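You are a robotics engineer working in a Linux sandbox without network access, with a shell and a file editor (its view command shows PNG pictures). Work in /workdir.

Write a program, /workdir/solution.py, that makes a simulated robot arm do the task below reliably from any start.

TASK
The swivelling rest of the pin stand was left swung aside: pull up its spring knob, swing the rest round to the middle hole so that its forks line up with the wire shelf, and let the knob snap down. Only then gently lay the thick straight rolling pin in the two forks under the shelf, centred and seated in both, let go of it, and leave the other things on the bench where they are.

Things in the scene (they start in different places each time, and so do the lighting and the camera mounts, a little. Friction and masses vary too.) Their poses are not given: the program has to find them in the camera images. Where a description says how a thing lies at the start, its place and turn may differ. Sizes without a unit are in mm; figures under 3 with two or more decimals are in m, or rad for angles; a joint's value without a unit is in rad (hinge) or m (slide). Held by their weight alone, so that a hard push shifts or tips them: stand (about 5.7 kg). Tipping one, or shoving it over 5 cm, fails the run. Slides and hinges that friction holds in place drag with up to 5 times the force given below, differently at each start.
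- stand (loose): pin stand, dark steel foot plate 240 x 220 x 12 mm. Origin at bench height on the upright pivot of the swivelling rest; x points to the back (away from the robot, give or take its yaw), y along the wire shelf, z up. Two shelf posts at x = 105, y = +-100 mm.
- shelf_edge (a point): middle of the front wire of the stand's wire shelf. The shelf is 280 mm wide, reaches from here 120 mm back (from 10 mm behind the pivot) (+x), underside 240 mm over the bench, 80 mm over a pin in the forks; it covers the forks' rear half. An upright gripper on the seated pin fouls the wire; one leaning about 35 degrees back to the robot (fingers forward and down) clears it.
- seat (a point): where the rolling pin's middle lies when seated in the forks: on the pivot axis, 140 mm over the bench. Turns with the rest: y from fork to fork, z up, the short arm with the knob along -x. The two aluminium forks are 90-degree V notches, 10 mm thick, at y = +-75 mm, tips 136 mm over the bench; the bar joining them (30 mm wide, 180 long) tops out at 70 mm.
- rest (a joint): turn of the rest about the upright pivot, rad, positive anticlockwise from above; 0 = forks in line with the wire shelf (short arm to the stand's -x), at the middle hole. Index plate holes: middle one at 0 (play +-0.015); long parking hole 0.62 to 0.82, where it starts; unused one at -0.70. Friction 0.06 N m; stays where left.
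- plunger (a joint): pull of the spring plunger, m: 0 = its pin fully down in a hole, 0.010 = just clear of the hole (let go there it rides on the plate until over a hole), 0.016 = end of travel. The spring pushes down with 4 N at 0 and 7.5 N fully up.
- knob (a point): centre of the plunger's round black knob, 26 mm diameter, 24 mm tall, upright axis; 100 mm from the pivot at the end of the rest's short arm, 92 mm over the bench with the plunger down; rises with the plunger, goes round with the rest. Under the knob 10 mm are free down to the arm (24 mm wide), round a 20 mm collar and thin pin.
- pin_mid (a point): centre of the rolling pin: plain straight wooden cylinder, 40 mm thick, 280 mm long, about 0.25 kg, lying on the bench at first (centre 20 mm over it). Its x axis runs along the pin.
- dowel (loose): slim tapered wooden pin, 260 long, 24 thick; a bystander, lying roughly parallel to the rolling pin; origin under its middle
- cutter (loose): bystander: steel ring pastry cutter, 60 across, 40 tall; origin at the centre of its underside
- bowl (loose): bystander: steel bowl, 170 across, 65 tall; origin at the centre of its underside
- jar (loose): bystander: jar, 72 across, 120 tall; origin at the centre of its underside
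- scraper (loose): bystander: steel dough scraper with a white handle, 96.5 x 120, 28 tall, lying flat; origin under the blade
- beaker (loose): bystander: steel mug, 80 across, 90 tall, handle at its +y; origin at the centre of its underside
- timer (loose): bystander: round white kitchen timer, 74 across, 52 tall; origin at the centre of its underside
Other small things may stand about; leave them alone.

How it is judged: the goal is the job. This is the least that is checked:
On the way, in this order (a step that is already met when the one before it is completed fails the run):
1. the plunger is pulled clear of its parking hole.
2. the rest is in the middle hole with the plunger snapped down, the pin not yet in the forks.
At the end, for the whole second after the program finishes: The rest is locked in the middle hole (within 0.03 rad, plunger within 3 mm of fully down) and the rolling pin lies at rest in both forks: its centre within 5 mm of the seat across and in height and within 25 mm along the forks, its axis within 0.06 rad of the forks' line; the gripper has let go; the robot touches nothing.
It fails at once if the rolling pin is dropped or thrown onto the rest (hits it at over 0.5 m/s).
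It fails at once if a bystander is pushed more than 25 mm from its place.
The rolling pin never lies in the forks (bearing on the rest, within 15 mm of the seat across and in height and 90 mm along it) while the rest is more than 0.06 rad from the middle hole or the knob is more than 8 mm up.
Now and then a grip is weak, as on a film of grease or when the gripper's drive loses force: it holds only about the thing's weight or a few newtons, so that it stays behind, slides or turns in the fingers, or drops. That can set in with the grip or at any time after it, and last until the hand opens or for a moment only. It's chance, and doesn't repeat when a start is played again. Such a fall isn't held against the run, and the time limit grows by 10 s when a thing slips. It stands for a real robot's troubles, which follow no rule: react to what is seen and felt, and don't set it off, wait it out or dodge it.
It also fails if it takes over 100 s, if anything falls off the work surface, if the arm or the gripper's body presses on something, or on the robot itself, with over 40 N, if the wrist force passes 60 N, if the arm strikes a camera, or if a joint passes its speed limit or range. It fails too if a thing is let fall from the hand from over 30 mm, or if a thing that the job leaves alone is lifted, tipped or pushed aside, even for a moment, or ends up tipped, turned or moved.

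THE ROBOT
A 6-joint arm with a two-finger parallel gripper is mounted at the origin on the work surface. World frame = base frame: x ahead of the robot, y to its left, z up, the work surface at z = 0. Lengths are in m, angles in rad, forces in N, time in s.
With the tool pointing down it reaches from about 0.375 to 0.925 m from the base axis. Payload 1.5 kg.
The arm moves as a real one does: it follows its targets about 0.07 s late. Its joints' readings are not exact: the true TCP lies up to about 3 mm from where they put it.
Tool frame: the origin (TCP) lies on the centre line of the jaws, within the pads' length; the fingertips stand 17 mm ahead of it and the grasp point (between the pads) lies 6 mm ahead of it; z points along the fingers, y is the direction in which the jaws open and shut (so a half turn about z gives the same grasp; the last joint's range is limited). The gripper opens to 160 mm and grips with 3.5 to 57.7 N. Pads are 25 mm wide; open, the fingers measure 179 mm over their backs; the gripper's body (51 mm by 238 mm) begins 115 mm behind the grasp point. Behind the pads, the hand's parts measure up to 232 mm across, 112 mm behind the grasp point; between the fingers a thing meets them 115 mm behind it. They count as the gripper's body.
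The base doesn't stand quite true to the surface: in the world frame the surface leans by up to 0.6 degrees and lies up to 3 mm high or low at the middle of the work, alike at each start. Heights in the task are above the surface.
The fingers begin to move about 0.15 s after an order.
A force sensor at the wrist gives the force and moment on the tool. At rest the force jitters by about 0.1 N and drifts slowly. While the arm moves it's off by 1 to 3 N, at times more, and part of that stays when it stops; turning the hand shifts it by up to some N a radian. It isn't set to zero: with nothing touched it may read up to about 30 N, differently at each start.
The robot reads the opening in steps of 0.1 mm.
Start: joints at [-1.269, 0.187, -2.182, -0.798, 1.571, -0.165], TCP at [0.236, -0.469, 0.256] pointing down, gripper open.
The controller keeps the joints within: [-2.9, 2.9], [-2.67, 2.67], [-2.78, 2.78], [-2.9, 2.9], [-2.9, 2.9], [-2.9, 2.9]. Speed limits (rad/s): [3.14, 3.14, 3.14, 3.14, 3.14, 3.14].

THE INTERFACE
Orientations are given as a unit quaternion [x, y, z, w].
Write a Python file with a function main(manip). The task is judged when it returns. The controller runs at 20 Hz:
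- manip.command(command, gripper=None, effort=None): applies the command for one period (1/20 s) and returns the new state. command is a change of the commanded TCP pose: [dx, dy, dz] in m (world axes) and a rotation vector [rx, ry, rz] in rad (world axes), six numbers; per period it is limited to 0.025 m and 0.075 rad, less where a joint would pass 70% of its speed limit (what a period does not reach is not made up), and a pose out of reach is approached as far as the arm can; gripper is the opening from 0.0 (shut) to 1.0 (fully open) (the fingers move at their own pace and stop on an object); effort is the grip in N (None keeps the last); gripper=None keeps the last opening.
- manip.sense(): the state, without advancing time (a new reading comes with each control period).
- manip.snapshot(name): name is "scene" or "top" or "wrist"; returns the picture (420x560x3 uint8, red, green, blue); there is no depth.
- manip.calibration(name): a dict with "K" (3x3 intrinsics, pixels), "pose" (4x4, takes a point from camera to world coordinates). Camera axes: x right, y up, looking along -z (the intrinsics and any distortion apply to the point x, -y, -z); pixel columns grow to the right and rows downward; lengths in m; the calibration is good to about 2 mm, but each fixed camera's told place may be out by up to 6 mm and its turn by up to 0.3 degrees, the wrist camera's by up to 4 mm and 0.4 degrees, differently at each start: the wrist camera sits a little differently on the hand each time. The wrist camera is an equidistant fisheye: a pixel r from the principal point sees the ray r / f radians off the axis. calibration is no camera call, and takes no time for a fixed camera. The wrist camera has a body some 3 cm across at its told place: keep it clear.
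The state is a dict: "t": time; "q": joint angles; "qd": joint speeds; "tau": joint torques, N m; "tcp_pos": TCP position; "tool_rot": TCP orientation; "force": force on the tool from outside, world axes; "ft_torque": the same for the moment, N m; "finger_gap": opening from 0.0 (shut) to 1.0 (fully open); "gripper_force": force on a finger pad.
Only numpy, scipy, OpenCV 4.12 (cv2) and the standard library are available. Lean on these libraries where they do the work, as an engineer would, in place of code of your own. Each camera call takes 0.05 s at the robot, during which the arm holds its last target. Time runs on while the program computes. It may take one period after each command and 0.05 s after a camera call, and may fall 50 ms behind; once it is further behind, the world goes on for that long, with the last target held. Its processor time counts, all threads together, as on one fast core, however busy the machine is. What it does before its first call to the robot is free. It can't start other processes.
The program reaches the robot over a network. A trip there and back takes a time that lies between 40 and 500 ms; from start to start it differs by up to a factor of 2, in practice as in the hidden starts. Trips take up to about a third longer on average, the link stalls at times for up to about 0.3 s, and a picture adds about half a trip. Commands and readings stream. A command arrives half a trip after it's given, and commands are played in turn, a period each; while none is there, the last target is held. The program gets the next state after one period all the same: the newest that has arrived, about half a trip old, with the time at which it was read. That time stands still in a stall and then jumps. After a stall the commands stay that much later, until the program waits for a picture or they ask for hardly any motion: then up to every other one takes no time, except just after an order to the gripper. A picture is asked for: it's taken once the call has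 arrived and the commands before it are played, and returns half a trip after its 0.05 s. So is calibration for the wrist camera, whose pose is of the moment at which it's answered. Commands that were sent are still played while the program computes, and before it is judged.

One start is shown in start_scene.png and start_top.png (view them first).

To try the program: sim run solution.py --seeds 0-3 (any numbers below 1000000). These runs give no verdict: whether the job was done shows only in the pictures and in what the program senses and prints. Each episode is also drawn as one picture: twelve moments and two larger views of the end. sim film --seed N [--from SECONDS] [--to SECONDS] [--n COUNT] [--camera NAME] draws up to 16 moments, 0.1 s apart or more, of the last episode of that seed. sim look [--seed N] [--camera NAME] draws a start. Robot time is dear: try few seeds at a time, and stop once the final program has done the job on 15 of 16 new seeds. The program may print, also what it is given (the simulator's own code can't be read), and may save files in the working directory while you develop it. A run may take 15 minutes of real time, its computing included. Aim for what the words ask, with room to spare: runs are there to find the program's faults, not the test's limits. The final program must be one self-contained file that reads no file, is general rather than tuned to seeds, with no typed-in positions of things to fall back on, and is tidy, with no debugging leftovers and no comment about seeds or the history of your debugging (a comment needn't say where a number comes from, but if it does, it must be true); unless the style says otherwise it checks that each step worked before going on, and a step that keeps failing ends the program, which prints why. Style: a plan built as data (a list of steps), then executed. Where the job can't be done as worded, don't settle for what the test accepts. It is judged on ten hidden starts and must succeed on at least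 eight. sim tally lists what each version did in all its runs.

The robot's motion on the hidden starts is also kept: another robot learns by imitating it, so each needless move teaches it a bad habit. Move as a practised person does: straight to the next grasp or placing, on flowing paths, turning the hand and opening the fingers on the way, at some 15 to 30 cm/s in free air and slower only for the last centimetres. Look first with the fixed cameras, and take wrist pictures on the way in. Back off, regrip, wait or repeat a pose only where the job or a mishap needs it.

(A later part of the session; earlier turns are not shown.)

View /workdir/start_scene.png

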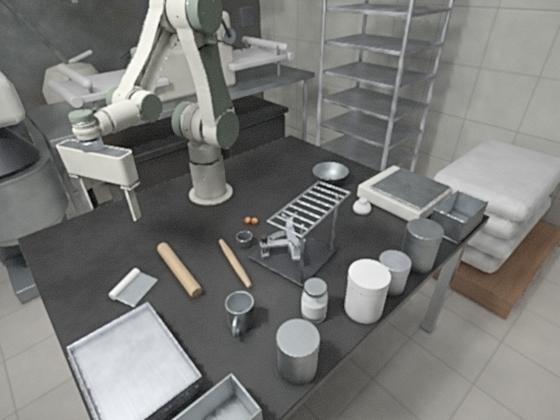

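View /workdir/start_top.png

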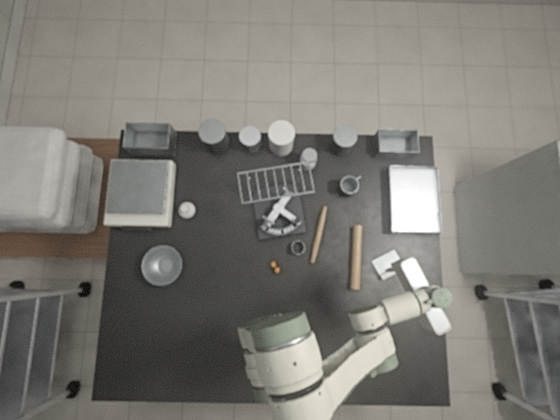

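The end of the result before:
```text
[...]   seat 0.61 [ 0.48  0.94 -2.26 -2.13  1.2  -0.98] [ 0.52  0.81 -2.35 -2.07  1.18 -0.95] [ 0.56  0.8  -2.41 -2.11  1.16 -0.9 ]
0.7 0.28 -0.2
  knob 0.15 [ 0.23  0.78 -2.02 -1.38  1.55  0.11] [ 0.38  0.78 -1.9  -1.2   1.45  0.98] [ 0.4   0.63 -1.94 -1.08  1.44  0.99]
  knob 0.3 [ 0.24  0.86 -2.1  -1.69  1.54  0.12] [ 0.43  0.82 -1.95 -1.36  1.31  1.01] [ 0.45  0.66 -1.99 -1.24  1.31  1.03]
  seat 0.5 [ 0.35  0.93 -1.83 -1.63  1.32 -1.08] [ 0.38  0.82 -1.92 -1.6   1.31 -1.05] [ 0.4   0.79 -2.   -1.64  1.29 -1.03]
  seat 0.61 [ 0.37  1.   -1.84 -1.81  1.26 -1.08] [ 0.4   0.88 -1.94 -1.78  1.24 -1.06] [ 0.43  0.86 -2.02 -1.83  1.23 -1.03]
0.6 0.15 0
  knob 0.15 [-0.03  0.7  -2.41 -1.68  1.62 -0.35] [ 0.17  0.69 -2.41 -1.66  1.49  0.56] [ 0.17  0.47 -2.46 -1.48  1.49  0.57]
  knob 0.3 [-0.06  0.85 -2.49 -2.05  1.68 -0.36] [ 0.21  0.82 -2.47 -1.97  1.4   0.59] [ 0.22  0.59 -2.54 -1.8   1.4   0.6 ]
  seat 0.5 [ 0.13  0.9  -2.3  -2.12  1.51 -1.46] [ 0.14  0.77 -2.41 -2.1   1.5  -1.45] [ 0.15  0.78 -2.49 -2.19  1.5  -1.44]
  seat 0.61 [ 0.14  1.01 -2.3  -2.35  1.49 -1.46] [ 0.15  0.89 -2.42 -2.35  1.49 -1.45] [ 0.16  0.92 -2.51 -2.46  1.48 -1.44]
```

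```bash
cd /workdir; cat > solution.py <<'E'
"""Lock the pin stand's swivelling rest in its middle hole, then lay the rolling pin in its forks.

The top camera gives rough places; the wrist camera refines them by fitting edge models.
The job is the list PLAN at the end of the file. Units are m, rad, N and s; edge models are in mm.
"""
from collections import Counter, namedtuple

import cv2
import numpy as np
from scipy.ndimage import uniform_filter1d
from scipy.optimize import least_squares
from scipy.spatial.transform import Rotation, Slerp

PERIOD = 0.05
FULL_GAP = 0.160
GRASP_POINT = 0.006                 # ahead of the TCP

KNOB_ARM, KNOB_HEIGHT, KNOB_WIDTH = 0.100, 0.092, 0.026
PARKED = (0.62, 0.82)
SEAT_HEIGHT = 0.140
SHELF_HEIGHT = 0.243
PIN_RADIUS, PIN_LENGTH = 0.020, 0.280

KNOB_GAP, KNOB_GRIP, KNOB_PULL = 0.050, 25.0, 0.0135
KNOB_LEAN = 0.18                    # keeps the wrist camera back from the shelf
KNOB_TWIST = -0.40                  # hand against rest: the hand's body clears the shelf all the way round
PIN_GAP, PIN_GRIP = 0.066, 30.0
SEAT_LEAN = 0.60
CARRY_HEIGHT = 0.185                # the pin passes over the forks and under the shelf

FAST, NEAR, SLOW, CREEP = 0.28, 0.12, 0.05, 0.005
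TURN_SPEED, ACCELERATION = 1.1, 0.7
BUMP_FORCE = 22.0
MAX_FAILURES = 4


class StepFailed(Exception):
    """A step did not have its effect."""


# ---------------------------------------------------------------- geometry

def pose(position=(0, 0, 0), rotvec=(0, 0, 0)):
    result = np.eye(4)
    result[:3, :3] = cv2.Rodrigues(np.array(rotvec, float))[0]
    result[:3, 3] = position
    return result


def shift(x=0.0, y=0.0, z=0.0):
    return pose((x, y, z))


def turn(x=0.0, y=0.0, z=0.0):
    return pose(rotvec=(x, y, z))


def apply(frame, points):
    return np.asarray(points) @ frame[:3, :3].T + frame[:3, 3]


def unit(vectors):
    return vectors / np.maximum(np.linalg.norm(vectors, axis=-1, keepdims=True), 1e-12)


def heading(frame):
    return np.arctan2(frame[1, 0], frame[0, 0])


inv = np.linalg.inv
HAND_DOWN = turn(x=np.pi) @ shift(z=-GRASP_POINT)       # TCP of an upright hand grasping the origin


# ---------------------------------------------------------------- motion

# A waypoint, the speed towards it, and how far before and after it the corner is rounded.
Via = namedtuple("Via", "pose speed blend", defaults=(0.0,))


def trajectory(start, vias):
    """Poses, one per period, along a path with rounded corners that starts and ends at rest."""
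    poses = np.array([start] + [via.pose for via in vias])
    corners = poses[:, :3, 3]
    lengths = np.maximum(np.linalg.norm(np.diff(corners, axis=0), axis=1), 1e-6)
    count = len(vias)
    along = np.linspace(0, count, 200 * count + 1)
    leg = np.minimum(along.astype(int), count - 1)
    points = corners[leg] + (along - leg)[:, None] * (corners[leg + 1] - corners[leg])
    for k in range(1, count):
        before, after = (min(vias[k - 1].blend / lengths[j], 0.5) for j in (k - 1, k))
        inside = (along > k - before) & (along < k + after)
        u = np.interp(along[inside], [k - before, k, k + after], [0, 0.5, 1])[:, None]
        points[inside] = (corners[k] + (1 - u) ** 2 * before * (corners[k - 1] - corners[k])
                          + u ** 2 * after * (corners[k + 1] - corners[k]))
    slerp = Slerp(np.arange(count + 1), Rotation.from_matrix(poses[:, :3, :3]))
    rotations = slerp(along)
    moved = np.linalg.norm(np.diff(points, axis=0), axis=1)
    turned = (rotations[1:] * rotations[:-1].inv()).magnitude()
    step = np.hypot(moved, 0.1 * turned) + 1e-9
    speeds = np.array([via.speed for via in vias])[leg[:-1]]
    limit = step / np.maximum(np.maximum(moved / speeds, turned / TURN_SPEED), 1e-9)
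    squared = np.r_[0, np.minimum(limit[1:], limit[:-1]) ** 2, 0]
    gain = 2 * ACCELERATION * np.r_[0, np.cumsum(step)]
    squared = np.minimum(np.minimum.accumulate(squared - gain) + gain,
                         np.minimum.accumulate((squared + gain)[::-1])[::-1] - gain)
    speed = np.sqrt(np.maximum(squared, 0))
    times = np.r_[0, np.cumsum(2 * step / (speed[1:] + speed[:-1]))]
    ticks = np.arange(0, times[-1] + 2 * PERIOD, PERIOD)
    positions = np.column_stack([np.interp(ticks, times, column) for column in points.T])
    quats = slerp(np.interp(ticks, times, along)).as_quat()
    quats[1:] *= np.cumprod(np.sign((quats[1:] * quats[:-1]).sum(1)))[:, None]
    smooth = uniform_filter1d(np.hstack([positions, quats]), 3, axis=0, mode="nearest")
    return [pose(row[:3], Rotation.from_quat(row[3:]).as_rotvec()) for row in smooth]


class Arm:
    """Streams poses to the robot and keeps track of the commanded one."""

    def __init__(self, manip):
        self.manip = manip
        self.state = manip.sense()
        self.target = self.pose
        self.opening = self.effort = None

    @property
    def pose(self):
        return pose(self.state["tcp_pos"], Rotation.from_quat(self.state["tool_rot"]).as_rotvec())

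    @property
    def gap(self):
        return self.state["finger_gap"] * FULL_GAP

    @property
    def force(self):
        return np.array(self.state["force"])

    def fingers(self, gap, effort=None):
        """Order the fingers, starting with the next period."""
        self.opening, self.effort = gap / FULL_GAP, effort

    def send(self, target):
        rotvec = Rotation.from_matrix(target[:3, :3] @ self.target[:3, :3].T).as_rotvec()
        command = np.r_[target[:3, 3] - self.target[:3, 3], rotvec]
        self.state = self.manip.command(command, self.opening, self.effort)
        self.target = target

    def wait(self, timeout, until=lambda: False):
        """Hold still until a condition is met; tell whether it was."""
        for _ in range(round(timeout / PERIOD)):
            if until():
                return True
            self.send(self.target)
        return until()

    def move(self, *vias, stop=lambda: False, bump=BUMP_FORCE, closing=None):
        """Follow the vias; brake and return False when stop() says so. Fails on an unexpected force.

        closing is a grip, ordered so that the fingers start to move as the hand arrives.
        """
        poses = trajectory(self.target, vias)
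        force = self.force
        for k, target in enumerate(poses):
            bumped = np.linalg.norm(self.force - force) > bump
            if bumped or stop():
                self.brake(poses[k:])
                if bumped:
                    raise StepFailed("the hand met something")
                return False
            if closing and len(poses) - k <= 3:
                self.fingers(0, closing)
            self.send(target)
        return True

    def brake(self, ahead):
        """Come to rest at the next of the poses ahead, in two shrinking steps."""
        part = inv(self.target) @ ahead[0]
        self.send(self.target @ pose(0.67 * part[:3, 3], 0.67 * cv2.Rodrigues(part[:3, :3])[0].ravel()))
        self.send(ahead[0])

    def settle(self):
        """Wait until the readings have caught up with the commands."""
        return self.wait(0.8, lambda: np.linalg.norm(self.state["tcp_pos"] - self.target[:3, 3]) < 0.001
                         and np.abs(self.state["qd"]).max() < 0.02)

    def await_grip(self, width):
        """Wait for the closing fingers to bear on something; tell whether it has the given width."""
        self.wait(1.5, lambda: self.gap < width - 0.005
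                  or (self.gap < width + 0.003 and self.state["gripper_force"] > 0.6 * self.effort))
        return abs(self.gap - width) < 0.004

    def snapshot(self, name):
        """A picture taken at rest; further moves start from the pose read with it."""
        image = self.manip.snapshot(name)
        self.state = self.manip.sense()
        self.target = self.pose
        return image


# ---------------------------------------------------------------- cameras and edge fitting

class View:
    """A picture with its camera, and the hand's frames at that moment."""

    def __init__(self, image, intrinsics, camera, fisheye, tool, gap):
        self.image, self.camera, self.fisheye = image, camera, fisheye
        self.focal, self.centre = intrinsics[0, 0], intrinsics[:2, 2]
        self.hand = {"tool": tool, "left": tool @ shift(y=-gap / 2), "right": tool @ shift(y=gap / 2)}
        self.grey = cv2.GaussianBlur(cv2.cvtColor(image, cv2.COLOR_RGB2GRAY).astype(np.float32), (0, 0), 0.6)

    @property
    def eye(self):
        return self.camera[:3, 3]

    def project(self, points):
        local = (points - self.eye) @ self.camera[:3, :3] * (1, -1, -1)
        off_axis = np.hypot(local[..., 0], local[..., 1]) + 1e-12
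        scale = np.arctan2(off_axis, local[..., 2]) / off_axis if self.fisheye else 1 / local[..., 2]
        return local[..., :2] * scale[..., None] * self.focal + self.centre

    def on_plane(self, pixels, height):
        flat = (pixels - self.centre) / self.focal
        radius = np.linalg.norm(flat, axis=-1, keepdims=True) + 1e-12
        depth = radius / np.tan(radius) if self.fisheye else np.ones_like(radius)
        rays = np.concatenate([flat, depth], axis=-1) * (1, -1, -1) @ self.camera[:3, :3].T
        return self.eye + rays * (height - self.eye[2]) / np.minimum(rays[..., 2:], -1e-6)

    def sees(self, points, frames):
        """Which points lie in the picture, not hidden by the solids of the given frames."""
        pixels = self.project(points)
        seen = ((pixels > 3) & (pixels < np.array(self.grey.shape[::-1]) - 4)).all(1)
        for name, low, high in SOLIDS:
            if name in frames:
                to_local = inv(frames[name])
                start = apply(to_local, points) * 1000
                ray = apply(to_local, self.eye) * 1000 - start + 1e-9
                first, second = (low - start) / ray, (high - start) / ray
                enter, leave = np.minimum(first, second).max(1), np.maximum(first, second).min(1)
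                seen &= ~((enter < leave) & (enter > 0.02) & (enter < 1))
        return seen


# Boxes that hide edges: frame, low corner, high corner.
SOLIDS = [
    ("tool", (-30, -130, -200), (27, 130, -106)),
    ("left", (-15, -13, -110), (15, 2, 19)), ("right", (-15, -2, -110), (15, 13, 19)),
    ("stand", (4, -145, 238), (16, 145, 250)),
    ("rest", (-16, -91, 60), (16, 91, 69)), ("rest", (-117, -13, 58), (0, 13, 69)),
    ("rest", (-14, 69, 70), (14, 81, 112)), ("rest", (-14, -81, 70), (14, -69, 112)),
    ("knob", (-12, -12, -12), (12, 12, 11)),
    ("pin", (-142, -21, -21), (142, 21, 21)),
]

# A point on the rim of a face. outward is the normal of the surface beyond the rim; contrast is +1 where
# the face is brighter than what lies outside, -1 where darker, 0 where either. Unless always is set,
# the point is used only while the surface beyond the rim is turned away from the camera.
Edge = namedtuple("Edge", "frame point tangent face outward contrast always")
UP = (0, 0, 1)


def line(frame, start, end, count, face, outward, contrast=1, always=False):
    return [Edge(frame, point, np.subtract(end, start), face, outward, contrast, always)
            for point in np.linspace(start, end, count)]


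def arc(frame, radius, height, start, end, count, side, contrast=1, always=False):
    """A level arc about the frame's origin; angles count from its -x axis, as the rest's do."""
    return [Edge(frame, polar(radius, angle, height), polar(1, angle + np.pi / 2), UP, polar(side, angle),
                 contrast, always) for angle in np.linspace(start, end, count)]


def polar(radius, angle, height=0.0):
    return np.array([-radius * np.cos(angle), -radius * np.sin(angle), height])


def packed(edges):
    return Edge(*(np.array(column) for column in zip(*edges)))


def pad_edges():
    edges = []
    for frame, s in (("left", -1), ("right", 1)):
        inner = (0, -s, 0)
        edges += line(frame, (11.3, 2.5 * s, -46), (11.3, 2.5 * s, 11), 14, (1, 0, 0), (0, s, 0), -1, True)
        edges += line(frame, (-9, 2.5 * s, -50.8), (9, 2.5 * s, -50.8), 9, (0, 0, -1), (0, s, 0), -1, True)
        edges += line(frame, (-11.3, 0, -46), (-11.3, 0, 11), 12, inner, (-1, 0, 0), -1, True)
        edges += line(frame, (-9, 0, 15), (9, 0, 15), 7, inner, UP, -1, True)
    return packed(edges)


def stand_edges():
    edges = arc("rest", 22, 70, np.pi - 0.6, np.pi + 0.6, 7, 1)
    edges += arc("stand", 87, 30, -0.93, 0.93, 30, -1, always=True)
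    edges += arc("stand", 113.6, 30, -0.93, 0.93, 36, 1)
    edges += arc("knob", 12.7, 12, 0, 6.1, 30, 1, -1)
    for s in (1, -1):
        edges += line("rest", (-11, 90 * s, 70), (11, 90 * s, 70), 5, UP, (0, s, 0))
        edges += line("rest", (-26, 12 * s, 70), (-84, 12 * s, 70), 14, UP, (0, s, 0))
        edges += line("stand", polar(91, 0.98 * s, 30), polar(110, 0.98 * s, 30), 4, UP,
                      polar(s, 0.98 * s + np.pi / 2))
        for hole in (0, -0.7):
            side = hole + 0.055 * s
            edges += line("stand", polar(95, side, 30), polar(106, side, 30), 6, UP,
                          polar(-s, side + np.pi / 2), always=True)
        for t in (1, -1):
            edges += line("rest", (15 * t, 27 * s, 70), (15 * t, 86 * s, 70), 12, UP, (t, 0, 0))
            edges += line("rest", (10 * t, 70 * s, 121.7), (22 * t, 70 * s, 133.7), 5, (-t, 0, 1), (0, -s, 0))
            edges += line("rest", (10 * t, 80 * s, 121.7), (22 * t, 80 * s, 133.7), 5, (-t, 0, 1), (0, s, 0))
            edges += line("stand", (118.3 * t, 8 * s, 12), (118.3 * t, 90 * s, 12), 6, UP, (t, 0, 0), 0)
            edges += line("stand", (8 * t, 108.2 * s, 12), (95 * t, 108.2 * s, 12), 6, UP, (0, s, 0), 0)
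    return packed(edges)


def pin_edges(eye):
    """The outline of the pin as seen from a point given in the pin's frame."""
    eye, radius, half = eye * 1000, PIN_RADIUS * 1000, PIN_LENGTH * 500
    towards, spread = np.arctan2(eye[2], eye[1]), np.arccos(radius / np.hypot(eye[1], eye[2]))
    face = (0, eye[1], eye[2])
    edges = []
    for s in (1, -1):
        out = np.array([0, np.cos(towards + s * spread), np.sin(towards + s * spread)])
        edges += line("pin", radius * out - (half - 10, 0, 0), radius * out + (half - 10, 0, 0), 50,
                      face, out, always=True)
        for angle in towards + np.linspace(-0.6, 0.6, 7):
            rim = (s * half, radius * np.cos(angle), radius * np.sin(angle))
            edges.append(Edge("pin", rim, (0, -rim[2], rim[1]), face, (s, 0, 0), 1, False))
    return packed(edges)


PAD_EDGES, STAND_EDGES = pad_edges(), stand_edges()


def placed(edges, frames, vectors=None):
    """The edges' points, or the given directions attached to them, in the world."""
    result = np.zeros((len(edges.frame), 3))
    for name, frame in frames.items():
        mine = edges.frame == name
        result[mine] = apply(frame, edges.point[mine] / 1000) if vectors is None else vectors[mine] @ frame[:3, :3].T
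    return result


def outline(view, edges, frames, hiding):
    """The edges that show in a view, their pixels and their outward normals in the picture."""
    points = placed(edges, frames)
    to_eye = unit(view.eye - points)
    face, outward, tangent = (unit(placed(edges, frames, v)) for v in (edges.face, edges.outward, edges.tangent))
    shown = (((face * to_eye).sum(1) > 0.08) & (edges.always | ((outward * to_eye).sum(1) < 0.02))
             & view.sees(points, hiding))
    pixels = view.project(points)
    normals = unit(view.project(points + 1e-4 * tangent) - pixels)[:, ::-1] * (1, -1)
    normals *= np.sign(((view.project(points + 1e-4 * outward) - pixels) * normals).sum(1))[:, None]
    if shown.sum() < 12:
        raise StepFailed("too little is in view")
    return Edge(*(column[shown] for column in edges)), pixels[shown], normals[shown]


def sample(channel, pixels):
    return cv2.remap(channel, pixels.astype(np.float32), None, cv2.INTER_CUBIC, borderMode=cv2.BORDER_REPLICATE)


def nearest_steps(channel, pixels, normals, contrast, reach):
    """The strongest step within reach along each normal: its pixel, and whether there is one."""
    offsets = np.arange(-reach - 1, reach + 1.01, 0.5)
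    across = pixels[:, None] + offsets[:, None] * normals[:, None]
    sideways = (normals[:, ::-1] * (1, -1))[:, None]
    profile = sum(sample(channel, across + k * sideways) for k in (-1, 0, 1)) / 3
    slope = profile[:, :-2] - profile[:, 2:]
    slope = np.where(contrast[:, None] == 0, np.abs(slope), slope * contrast[:, None])
    best = np.argmax(slope[:, 1:-1] * np.exp(-0.5 * (offsets[2:-2] / reach) ** 2), axis=1) + 1
    before, peak, after = (slope[np.arange(len(best)), best + k] for k in (-1, 0, 1))
    offset = offsets[best + 1] + 0.25 * (before - after) / np.minimum(before - 2 * peak + after, -1e-6)
    return pixels + offset[:, None] * normals, (peak >= np.maximum(before, after)) & (peak > 2.5)


def fit_edges(view, channel, edges, frames_of, spread, reaches, hiding, start=None):
    """Fit the parameters of frames_of, each expected within its spread of zero, to a picture's edges.

    Returns them, with the share of the visible outline that they explain.
    """
    spread = np.array(spread)
    params = np.zeros(len(spread)) if start is None else start
    for reach in reaches:
        frames = frames_of(params)
        shown, pixels, normals = outline(view, edges, frames, {**frames, **hiding} if hiding else {})
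        steps, found = nearest_steps(channel, pixels, normals, shown.contrast, reach)

        def misfit(scaled):
            moved = view.project(placed(shown, frames_of(scaled * spread)))
            return np.r_[((moved - steps) * normals).sum(1)[found], 0.5 * scaled]

        softness = max(0.5, reach / 5)

        def loss(squares):
            terms = np.array([np.log1p(squares), 1 / (1 + squares), np.zeros_like(squares)])
            terms[0, -len(spread):], terms[1, -len(spread):] = squares[-len(spread):], 1
            return terms

        result = least_squares(misfit, params / spread, loss=loss, f_scale=softness, max_nfev=5)
        params = result.x * spread
    return params, np.sum(np.abs(result.fun[:found.sum()]) < 1.0) / len(pixels)


# ---------------------------------------------------------------- finding things

def wrist_mount_error(view):
    """The move that takes the wrist camera's told pose to its true one, from the finger pads' outlines."""
    def frames_of(params):
        moved = view.camera @ inv(pose(params[:3], params[3:])) @ inv(view.camera)
        return {name: moved @ frame for name, frame in view.hand.items()}

    params, share = fit_edges(view, view.grey, PAD_EDGES, frames_of, [0.003] * 3 + [0.004] * 3, (13, 8, 4, 2), {})
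    if share < 0.4:
        raise StepFailed("the finger pads can't be made out")
    return pose(params[:3], params[3:])


def find_stand(view):
    """The stand's rough pose, by matching the grid of its wire shelf in a view from above."""
    cell, half = 0.004, 46
    ridges = np.minimum(cv2.morphologyEx(np.log(view.grey + 10), cv2.MORPH_TOPHAT, np.ones((5, 5))), 0.35)
    grid = np.stack(np.meshgrid(np.arange(0.25, 1.1, cell), np.arange(-0.7, 0.7, cell), SHELF_HEIGHT,
                                indexing="ij"), axis=-1)[:, :, 0]
    plan = sample(ridges, view.project(grid))
    wires = [((-0.06, y, 0), (0.06, y, 0)) for y in np.linspace(-0.14, 0.14, 9)]
    wires += [((x, -0.14, 0), (x, 0.14, 0)) for x in (-0.062, -0.058, 0.058, 0.062)]
    best, stand = 0, None
    for yaw in np.arange(-0.7, 0.71, 0.035):
        ends = (apply(turn(z=yaw), wires)[..., 1::-1] / cell + half) * 16
        template = cv2.polylines(np.zeros((2 * half + 1,) * 2, np.float32), np.int32(ends), False, 1, shift=4)
        template = cv2.GaussianBlur(template, (0, 0), 0.7) - cv2.GaussianBlur(template, (0, 0), 3)
        _, score, _, (col, row) = cv2.minMaxLoc(
            cv2.matchTemplate(plan, template / np.linalg.norm(template), cv2.TM_CCORR))
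        if score > best:
            best, stand = score, shift(*grid[row + half, col + half, :2]) @ turn(z=yaw) @ shift(x=-0.07)
    if best < 1.5:
        raise StepFailed("the wire shelf isn't in view")
    return stand


def stand_frames(stand, angle, pull=0.0):
    rest = stand @ turn(z=angle)
    return {"stand": stand, "rest": rest, "knob": rest @ shift(-KNOB_ARM, 0, KNOB_HEIGHT + pull)}


def search_stand(view, stand, angles):
    """Slide the stand's outline over a wrist picture, for each angle of the rest; return the best match."""
    blurred = cv2.GaussianBlur(np.log(view.grey + 20), (0, 0), 1.5)
    slopes = np.pad(np.dstack(np.gradient(blurred)[::-1]), ((40, 40), (40, 40), (0, 0)))
    slides = np.mgrid[-36:37:3, -36:37:3].reshape(2, -1).T
    matches = []
    for angle in angles:
        frames = stand_frames(stand, angle)
        shown, pixels, normals = outline(view, STAND_EDGES, frames, {**frames, **view.hand})
        at = np.rint(pixels).astype(int) + slides[:, None] + 40
        fall = -np.einsum("snk,nk->sn", slopes[at[..., 1], at[..., 0]], normals * shown.contrast[:, None])
        scores = np.clip(fall, -0.06, 0.06).sum(1)
        matches.append((scores.max(), angle, slides[scores.argmax()]))
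    _, angle, slide = max(matches, key=lambda match: match[0])
    middle = apply(stand, (-0.04, 0, 0.05))
    return shift(*(view.on_plane(view.project(middle) + slide, middle[2]) - middle)) @ stand, angle


def fit_stand(view, stand, angle, pull, hiding):
    """The stand's pose, the rest's angle and the knob's pull, refined on a wrist picture."""
    upright = shift(*stand[:3, 3]) @ turn(z=heading(stand))

    def frames_of(params):
        return stand_frames(upright @ pose(params[:3], params[3:6]), angle + params[6], pull + params[7])

    spread = [0.005, 0.005, 0.005, 0.003, 0.003, 0.03, 0.05, 0.008]
    params, share = fit_edges(view, view.grey, STAND_EDGES, frames_of, spread, (8, 5, 3, 2), hiding)
    if share < 0.4:
        raise StepFailed("the stand can't be made out")
    return frames_of(params)["stand"], angle + params[6], pull + params[7]


def woodiness(view):
    """Red less blue: high on wood, near zero on the bench and on steel."""
    rgb = cv2.GaussianBlur(view.image.astype(np.float32), (0, 0), 0.7)
    return rgb[..., 0] - rgb[..., 2], rgb.mean(2)


def find_pin(view, height=PIN_RADIUS):
    """The pin's rough pose if it lies level at a height, and the length of it that shows.

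    The pin is the longest stretch of wood thicker than the slim dowel.
    """
    zoom, least = (1 if view.fisheye else 3), 0.0155
    tint, light = (cv2.resize(c, None, fx=zoom, fy=zoom, interpolation=cv2.INTER_LINEAR) for c in woodiness(view))
    local_peak = cv2.dilate(tint, np.ones((4 * zoom + 1,) * 2))
    wood = (tint > 0.18 * light + 4) & (tint > 0.45 * local_peak)
    inset = cv2.distanceTransform(np.pad(wood, 1).astype(np.uint8), cv2.DIST_L2, 5)[1:-1, 1:-1] - 0.5
    rows, cols = np.nonzero(wood)
    points = view.on_plane((np.column_stack([cols, rows]) + 0.5) / zoom - 0.5, height)
    inset = inset[rows, cols] / zoom / view.focal * np.linalg.norm(points - view.eye, axis=1)
    core = np.zeros(wood.shape, np.uint8)
    core[rows, cols] = (inset > least) & (np.abs(np.hypot(points[:, 0], points[:, 1]) - 0.6) < 0.35)
    labels = cv2.connectedComponents(cv2.dilate(core, np.ones((5, 5))))[1][rows, cols] * core[rows, cols]
    length, pin = 0, None
    for label in np.unique(labels[labels > 0]):
        mine = points[labels == label]
        if len(mine) < 20 or inset[labels == label].max() > 1.5 * PIN_RADIUS:
            continue
        middle = mine.mean(0)
        axis = np.linalg.svd(mine - middle, full_matrices=False)[2][0]
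        along = (mine - middle) @ axis
        low, high = along.min() - least, along.max() + least
        if length < high - low < 1.2 * PIN_LENGTH:
            length = high - low
            open_ends = view.sees(middle + np.outer([low - 0.015, high + 0.015], axis), view.hand)
            centre = (low + high) / 2 + (int(open_ends[0]) - int(open_ends[1])) * (PIN_LENGTH - length) / 2
            pin = shift(*(middle + centre * axis)) @ turn(z=np.arctan2(axis[1], axis[0]))
    return pin, length


def fit_pin(view, pin, spread, reaches):
    """The pin's pose refined on a wrist picture; spread is for its x, y, z, pitch and yaw."""
    def frames_of(params):
        return {"pin": pin @ pose(params[:3], (0, params[3], params[4]))}

    edges = pin_edges(apply(inv(pin), view.eye))
    params, share = fit_edges(view, woodiness(view)[0], edges, frames_of, spread, reaches, view.hand)
    if share < 0.5:
        raise StepFailed("the pin isn't where it should be")
    return frames_of(params)["pin"]


def facing(pin, direction):
    """The pin's frame, turned end for end if need be so that its x axis goes with a direction."""
    return pin if pin[:3, 0] @ direction >= 0 else pin @ turn(z=np.pi)


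# ---------------------------------------------------------------- the job

class Job:
    """What is known of the scene, and the steps that act on it."""

    def __init__(self, manip):
        self.manip = manip
        self.arm = Arm(manip)
        self.wrist_intrinsics = self.wrist_mount = None
        self.stand = self.angle = self.pull = None
        self.pin = self.pin_in_hand = self.pin_side = None
        self.free_force = None

    def fixed_view(self, name):
        image, told = self.arm.snapshot(name), self.manip.calibration(name)
        return View(image, np.array(told["K"]), np.array(told["pose"]), False, self.arm.pose, self.arm.gap)

    def wrist_view(self):
        self.arm.wait(PERIOD)
        image = self.arm.snapshot("wrist")
        return View(image, self.wrist_intrinsics, self.arm.pose @ self.wrist_mount, True,
                    self.arm.pose, self.arm.gap)

    def knob_grasp(self, angle, lift=0.0):
        """The hand on the knob, turning with the rest so that the knob doesn't twist in the fingers."""
        return stand_frames(self.stand, angle, lift)["knob"] @ turn(z=KNOB_TWIST) @ turn(y=-KNOB_LEAN) @ HAND_DOWN

    def seat_grasp(self, back=0.0, lift=0.0):
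        """The leaning hand that holds the pin at the seat, or a little before and above it."""
        pin = self.stand @ shift(-back, 0, SEAT_HEIGHT + lift) @ turn(y=-SEAT_LEAN) @ turn(z=self.pin_side * np.pi / 2)
        return pin @ inv(self.pin_in_hand)

    def past_shelf(self, near, far, height):
        """A via between a pose at the stand and one away from it, leading round the shelf's front corner."""
        start, end = apply(inv(self.stand), [near[:3, 3], far[:3, 3]])
        share = min(0.21 / max(abs(end[1] - start[1]), 1e-3), 0.7)
        x, y, _ = start + share * (end - start)
        rotation = Slerp([0, 1], Rotation.from_matrix([near[:3, :3], far[:3, :3]]))(share)
        return pose(apply(self.stand, (min(x, -0.06), y, height)), rotation.as_rotvec())

    def pin_lost(self):
        return self.arm.gap < 2 * PIN_RADIUS - 0.004

    # -- the rest

    def survey(self):
        top = self.fixed_view("top")
        self.stand = find_stand(top)
        self.pin, length = find_pin(top)
        if length < 0.6 * PIN_LENGTH:
            self.pin, length = find_pin(self.fixed_view("scene"))
        if length < 0.6 * PIN_LENGTH:
            raise StepFailed("the rolling pin isn't in view")

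    def calibrate_wrist(self):
        told = self.manip.calibration("wrist")
        self.wrist_intrinsics = np.array(told["K"])
        self.wrist_mount = inv(self.arm.pose) @ np.array(told["pose"])
        self.wrist_mount = self.wrist_mount @ wrist_mount_error(self.wrist_view())

    def reach_knob(self):
        self.angle = np.mean(PARKED)
        above = self.knob_grasp(self.angle) @ shift(z=-0.06)
        start = self.arm.target
        middle = self.past_shelf(above, start, max(start[2, 3], 0.22))
        middle[:2, 3] *= max(1, 0.45 / np.linalg.norm(middle[:2, 3]))
        self.arm.fingers(KNOB_GAP)
        self.arm.move(Via(middle, FAST, 0.2), Via(above, FAST))

    def see_knob(self, angles):
        view = self.wrist_view()
        stand, angle = search_stand(view, self.stand, angles)
        self.stand, self.angle, self.pull = fit_stand(view, stand, angle, 0.0, view.hand)

    def grip_knob(self):
        grasp = self.knob_grasp(self.angle, 0.0 if self.angle > PARKED[0] - 0.02 else 0.010)
        self.arm.move(Via(grasp @ shift(z=-0.03), NEAR, 0.02), Via(grasp, 0.08), closing=KNOB_GRIP)
        if not self.arm.await_grip(KNOB_WIDTH):
            raise StepFailed("the knob isn't between the fingers")

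    def pull_knob(self):
        self.free_force = self.arm.force
        self.arm.move(Via(self.knob_grasp(self.angle, KNOB_PULL), SLOW))
        self.arm.settle()
        print("pull", self.arm.force - self.free_force)

    def swing_rest(self):
        angles = np.linspace(self.angle, 0, 15)[1:]
        self.arm.move(*(Via(self.knob_grasp(angle, KNOB_PULL), SLOW) for angle in angles))

    def align_rest(self):
        for _ in range(3):
            view = self.wrist_view()
            self.stand, self.angle, self.pull = fit_stand(view, self.stand, 0.0, KNOB_PULL, view.hand)
            print("align", self.angle, self.pull, self.arm.force - self.free_force)
            if abs(self.angle) < 0.007:
                return
            self.arm.move(Via(self.stand @ turn(z=-self.angle) @ inv(self.stand) @ self.arm.target, SLOW))
        raise StepFailed("the rest doesn't line up with the middle hole")

    def snap_knob(self):
        self.arm.fingers(KNOB_GAP)
        self.arm.wait(0.3)
        view = self.wrist_view()
        self.stand, self.angle, self.pull = fit_stand(view, self.stand, 0.0, 0.004, view.hand)
        print("snap", self.angle, self.pull, self.arm.force - self.free_force, self.arm.gap)

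    # -- the pin

    def pin_grasp(self, lift=0.0):
        return shift(z=lift) @ self.pin @ HAND_DOWN

    def reach_pin(self):
        self.pin = facing(self.pin, self.stand[:3, 0])
        clear, above = shift(z=0.075) @ self.arm.target, self.pin_grasp(0.11)
        self.arm.fingers(PIN_GAP)
        self.arm.move(Via(clear, FAST, 0.035), Via(self.past_shelf(clear, above, CARRY_HEIGHT), FAST, 0.1),
                      Via(above, FAST))

    def see_pin(self):
        view = self.wrist_view()
        pin, length = find_pin(view)
        if length < 0.3 * PIN_LENGTH:
            raise StepFailed("the pin isn't under the hand")
        pin = facing(pin, self.pin[:3, 0])
        self.pin = fit_pin(view, pin, [0.01, 0.005, 0.003, 0.005, 0.03], (8, 4, 2))
        print("pin", self.pin[:3, 3], pin[:3, 3], length)

    def grip_pin(self):
        self.arm.move(Via(self.pin_grasp(0.055), FAST, 0.03), Via(self.pin_grasp(), NEAR), closing=PIN_GRIP)
        if not self.arm.await_grip(2 * PIN_RADIUS):
            raise StepFailed("the pin isn't between the fingers")
        self.pin_in_hand = inv(HAND_DOWN)

    def carry_pin(self):
        self.pin_side = 1 if self.pin[:3, 0] @ self.stand[:3, 1] > 0 else -1
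        lifted, before = self.pin_grasp(0.15), self.seat_grasp(0.04, CARRY_HEIGHT - SEAT_HEIGHT)
        if not self.arm.move(Via(lifted, FAST, 0.07), Via(self.past_shelf(before, lifted, CARRY_HEIGHT), FAST, 0.1),
                             Via(before, FAST), stop=self.pin_lost):
            raise StepFailed("the pin slipped from the fingers")

    def see_forks(self):
        view = self.wrist_view()
        pin = fit_pin(view, self.arm.pose @ self.pin_in_hand, [0.002, 0.001, 0.005, 0.05, 0.005], (12, 6, 3, 2))
        self.pin_in_hand = inv(self.arm.pose) @ pin
        old = self.stand
        self.stand, self.angle, self.pull = fit_stand(view, self.stand, 0.0, 0.0, {**view.hand, "pin": pin})
        print("forks", self.pin_in_hand[:3].round(4), self.stand[:3, 3] - old[:3, 3], self.angle, self.pull)

    def seat_pin(self):
        self.arm.move(Via(self.seat_grasp(0, 0.024), NEAR, 0.02), Via(self.seat_grasp(0, 0.002), SLOW),
                      stop=self.pin_lost)
        force = self.arm.force
        ok = self.arm.move(Via(self.seat_grasp(0, -0.005), CREEP), stop=lambda: self.arm.force[2] - force[2] > 4)
        print("seat", ok, self.arm.force - force, (self.arm.target - self.seat_grasp())[2, 3])

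    def release_pin(self):
        self.arm.fingers(PIN_GAP - 0.006)
        if not self.arm.wait(1.5, lambda: self.arm.gap > 2 * PIN_RADIUS + 0.006):
            raise StepFailed("the fingers don't open")
        self.arm.move(Via(self.arm.target @ shift(z=-0.065), NEAR))

    def check_pin(self):
        view = self.wrist_view()
        seat = self.stand @ shift(z=SEAT_HEIGHT) @ turn(z=self.pin_side * np.pi / 2)
        pin = fit_pin(view, seat, [0.01, 0.005, 0.005, 0.03, 0.03], (12, 6, 3, 2))
        print("final", (inv(seat) @ pin)[:3].round(4))


def main(manip):
    job = Job(manip)
    for name, args in [("survey", ()), ("calibrate_wrist", ()), ("reach_knob", ()), ("see_knob", (np.arange(.6, .85, .03),)),
                       ("grip_knob", ()), ("pull_knob", ()), ("swing_rest", ()), ("align_rest", ()), ("snap_knob", ()),
                       ("reach_pin", ()), ("see_pin", ()), ("grip_pin", ()), ("carry_pin", ()), ("see_forks", ()),
                       ("seat_pin", ()), ("release_pin", ()), ("check_pin", ())]:
        print(round(job.arm.state["t"], 2), name)
        getattr(job, name)(*args)
E
cat > rec.py <<'E'

import pickle as _pk, traceback as _tb
_main=main
class _Rec:
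    def __init__(s,m): s.m=m;s.log=[];s.shots=[];s.cal={}
    def command(s,c,g=None,e=None):
        r=s.m.command(c,g,e);s.log.append((np.array(c),g,e,r));return r
    def sense(s): return s.m.sense()
    def calibration(s,n):
        r=s.m.calibration(n);s.cal[n]=(r,s.m.sense());return r
    def snapshot(s,n):
        r=s.m.snapshot(n);s.shots.append((n,r,s.m.sense(),len(s.log)));return r
def main(manip):
    np.set_printoptions(suppress=True,precision=4,linewidth=200)
    r=_Rec(manip)
    try: _main(r)
    except Exception: print(_tb.format_exc()[-600:])
    k='r%05d'%(int(abs(r.cal['top'][0]['pose'][0][3])*1e7)%100000);print('rec',k)
    _pk.dump((r.log,r.shots,r.cal),open(f'd/{k}.pkl','wb'))
E
cat > off1.py <<'E'
from solution import *;import pickle,time
np.set_printoptions(suppress=True,precision=4,linewidth=200)
def T(s): return pose(s['tcp_pos'],Rotation.from_quat(s['tool_rot']).as_rotvec())
def V(im,c,s,f): return View(im,c['K'],c['pose'],f,T(s),s['finger_gap']*.16)
for k in('p0','p1','e0'):
    p=pickle.load(open(f'd/{k}.pkl','rb'));t=time.process_time()
    v=V(p['top'],p['top_c'],p['s'],0);st=find_stand(v);print(st[:3,3],heading(st),time.process_time()-t)
    for n in('top','scene','wrist'):
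        t=time.process_time();pin,l=find_pin(V(p[n],p[n+'_c'],p['s'],n=='wrist'));print(' ',n,pin[:3,3] if l else 0,heading(pin) if l else 0,l,time.process_time()-t)
    t=time.process_time();E=wrist_mount_error(V(p['wrist'],p['wrist_c'],p['s'],1));print(E[:3,3],cv2.Rodrigues(E[:3,:3])[0].ravel(),time.process_time()-t)
for im,c,s in p['shots'][:6]:
    v=V(im,dict(K=c['K'],pose=c['pose']@E),s,1);t=time.process_time();a,b=search_stand(v,st,np.arange(.6,.85,.03));t1=time.process_time();r=fit_stand(v,a,b,0,v.hand);print(a[:3,3],b,r[0][:3,3],heading(r[0]),r[0][:2,2],r[1:],t1-t,time.process_time()-t1)
p=pickle.load(open(f'd/p1.pkl','rb'))
for i in range(1,13):
    v=V(cv2.imread(f'pics/look_{i}.png')[...,::-1].copy(),p['top_c'],p['s'],0);st=find_stand(v);pin,l=find_pin(v);print(st[:2,3],round(heading(st),2),pin[:2,3],round(heading(pin),2),l)
E
OMP_NUM_THREADS=1 OPENBLAS_NUM_THREADS=1 python3 off1.py
```

```text
[0.5594 0.2863 0.    ] 0.315000000000001 0.05909141800000006
  top [ 0.4605 -0.3295  0.02  ] -1.5249890290733132 0.2957270203886078 0.10477542799999995
  scene [ 0.4765 -0.3622  0.02  ] 1.6140626092483374 0.23438309950628522 0.059097920000000026
  wrist [ 0.4698 -0.3833  0.02  ] -1.5145003256361225 0.1816406700339786 0.015198659000000059
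[ 0.0035  0.0005 -0.0004] [ 0.001   0.0007 -0.0022] 0.03726986599999993
[0.6404 0.1513 0.    ] -0.10499999999999941 0.060378476000000014
  top [ 0.4233 -0.1984  0.02  ] 2.615454216920411 0.29486394479702227 0.06886145199999993
  scene [ 0.4155 -0.1957  0.02  ] -0.5238923287834484 0.3033484796888014 0.07221574399999997
  wrist [ 0.4214 -0.2024  0.02  ] 2.646429431174111 0.09691893826084441 0.015631182999999993
[-0.0005  0.0011 -0.0008] [ 0.0015 -0.0015 -0.0037] 0.030403408999999826
[0.5594 0.2863 0.    ] 0.315000000000001 0.06463087999999995
  top [ 0.4605 -0.3295  0.02  ] -1.5249890290733132 0.2957270203886078 0.06679612699999993
  scene [ 0.4765 -0.3622  0.02  ] 1.6140626092483374 0.23438309950628522 0.07987551599999998
  wrist [ 0.4698 -0.3833  0.02  ] -1.5145003256361225 0.1816406700339786 0.016878685000000004
[ 0.0036  0.0006 -0.0004] [-0.0001  0.0009 -0.0024] 0.03019398299999998
[ 0.5591  0.2805 -0.    ] 0.7200000000000001 [ 0.5616  0.2824 -0.0034] 0.33607346405888855 [0.0013 0.0012] (np.float64(0.6825356226040171), np.float64(-0.000558317905591244)) 0.059835949 0.04268267699999995
[ 0.5636  0.2814 -0.    ] 0.6900000000000001 [ 0.5624  0.2826 -0.0034] 0.3375650068476151 [-0.0006 -0.0022] (np.float64(0.6810947386968651), np.float64(-0.00012074596863113637)) 0.06169292500000001 0.04448420300000011
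[ 0.5614  0.2805 -0.    ] 0.6900000000000001 [ 0.5628  0.2825 -0.0052] 0.33248275205128036 [-0.0005 -0.0049] (np.float64(0.6805491932370469), np.float64(0.001661424632066724)) 0.06275715599999998 0.04431398100000017
[ 0.5613  0.2808 -0.    ] 0.66 [ 0.5619  0.2834 -0.0052] 0.342415751037314 [ 0.0023 -0.0029] (np.float64(0.6723922011944424), np.float64(0.00037038172660505534)) 0.04265325300000011 0.03836919299999986
[ 0.5669  0.2848 -0.    ] 0.6900000000000001 [ 0.5658  0.2853 -0.0044] 0.3356610515858257 [0.0035 0.0018] (np.float64(0.6822356339351374), np.float64(0.0007018781042229658)) 0.06507821699999994 0.04540614399999998
[ 0.5621  0.2801 -0.    ] 0.6900000000000001 [ 0.5636  0.2836 -0.0037] 0.3363388806069442 [-0.0012 -0.0025] (np.float64(0.6794204636344514), np.float64(-0.0005329051159849894)) 0.062262917999999834 0.04321651800000015
[0.62   0.2304] -0.03 [ 0.5763 -0.3847] 2.3 0.3073622978708433
[0.5527 0.1782] 0.14 [ 0.5611 -0.1174] 2.94 0.3009775150632493
[0.604 0.248] 0.0 [ 0.5868 -0.1234] 2.29 0.29373409418544216
[0.656  0.1056] 0.04 [ 0.4764 -0.1213] 2.41 0.28931503692094146
[0.5842 0.1351] 0.07 [ 0.3813 -0.4258] -2.47 0.2548283817073708
[0.688  0.1024] -0.03 [ 0.567  -0.3074] 2.75 0.30039819239610444
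[0.5821 0.187 ] 0.25 [ 0.3959 -0.2297] 2.85 0.2965442170066162
[0.5821 0.187 ] 0.25 [ 0.4983 -0.3371] 1.54 0.3060903900826831
[0.636 0.196] 0.0 [ 0.5793 -0.2165] 1.74 0.29921188804769516
[0.6522 0.2329] -0.07 [ 0.5385 -0.1295] -1.54 0.3000275422682407
[0.556 0.124] 0.0 [ 0.5239 -0.3837] -2.89 0.28732417851537384
[0.62   0.1976] 0.04 [ 0.4548 -0.182 ] 1.73 0.2975480641810953
```

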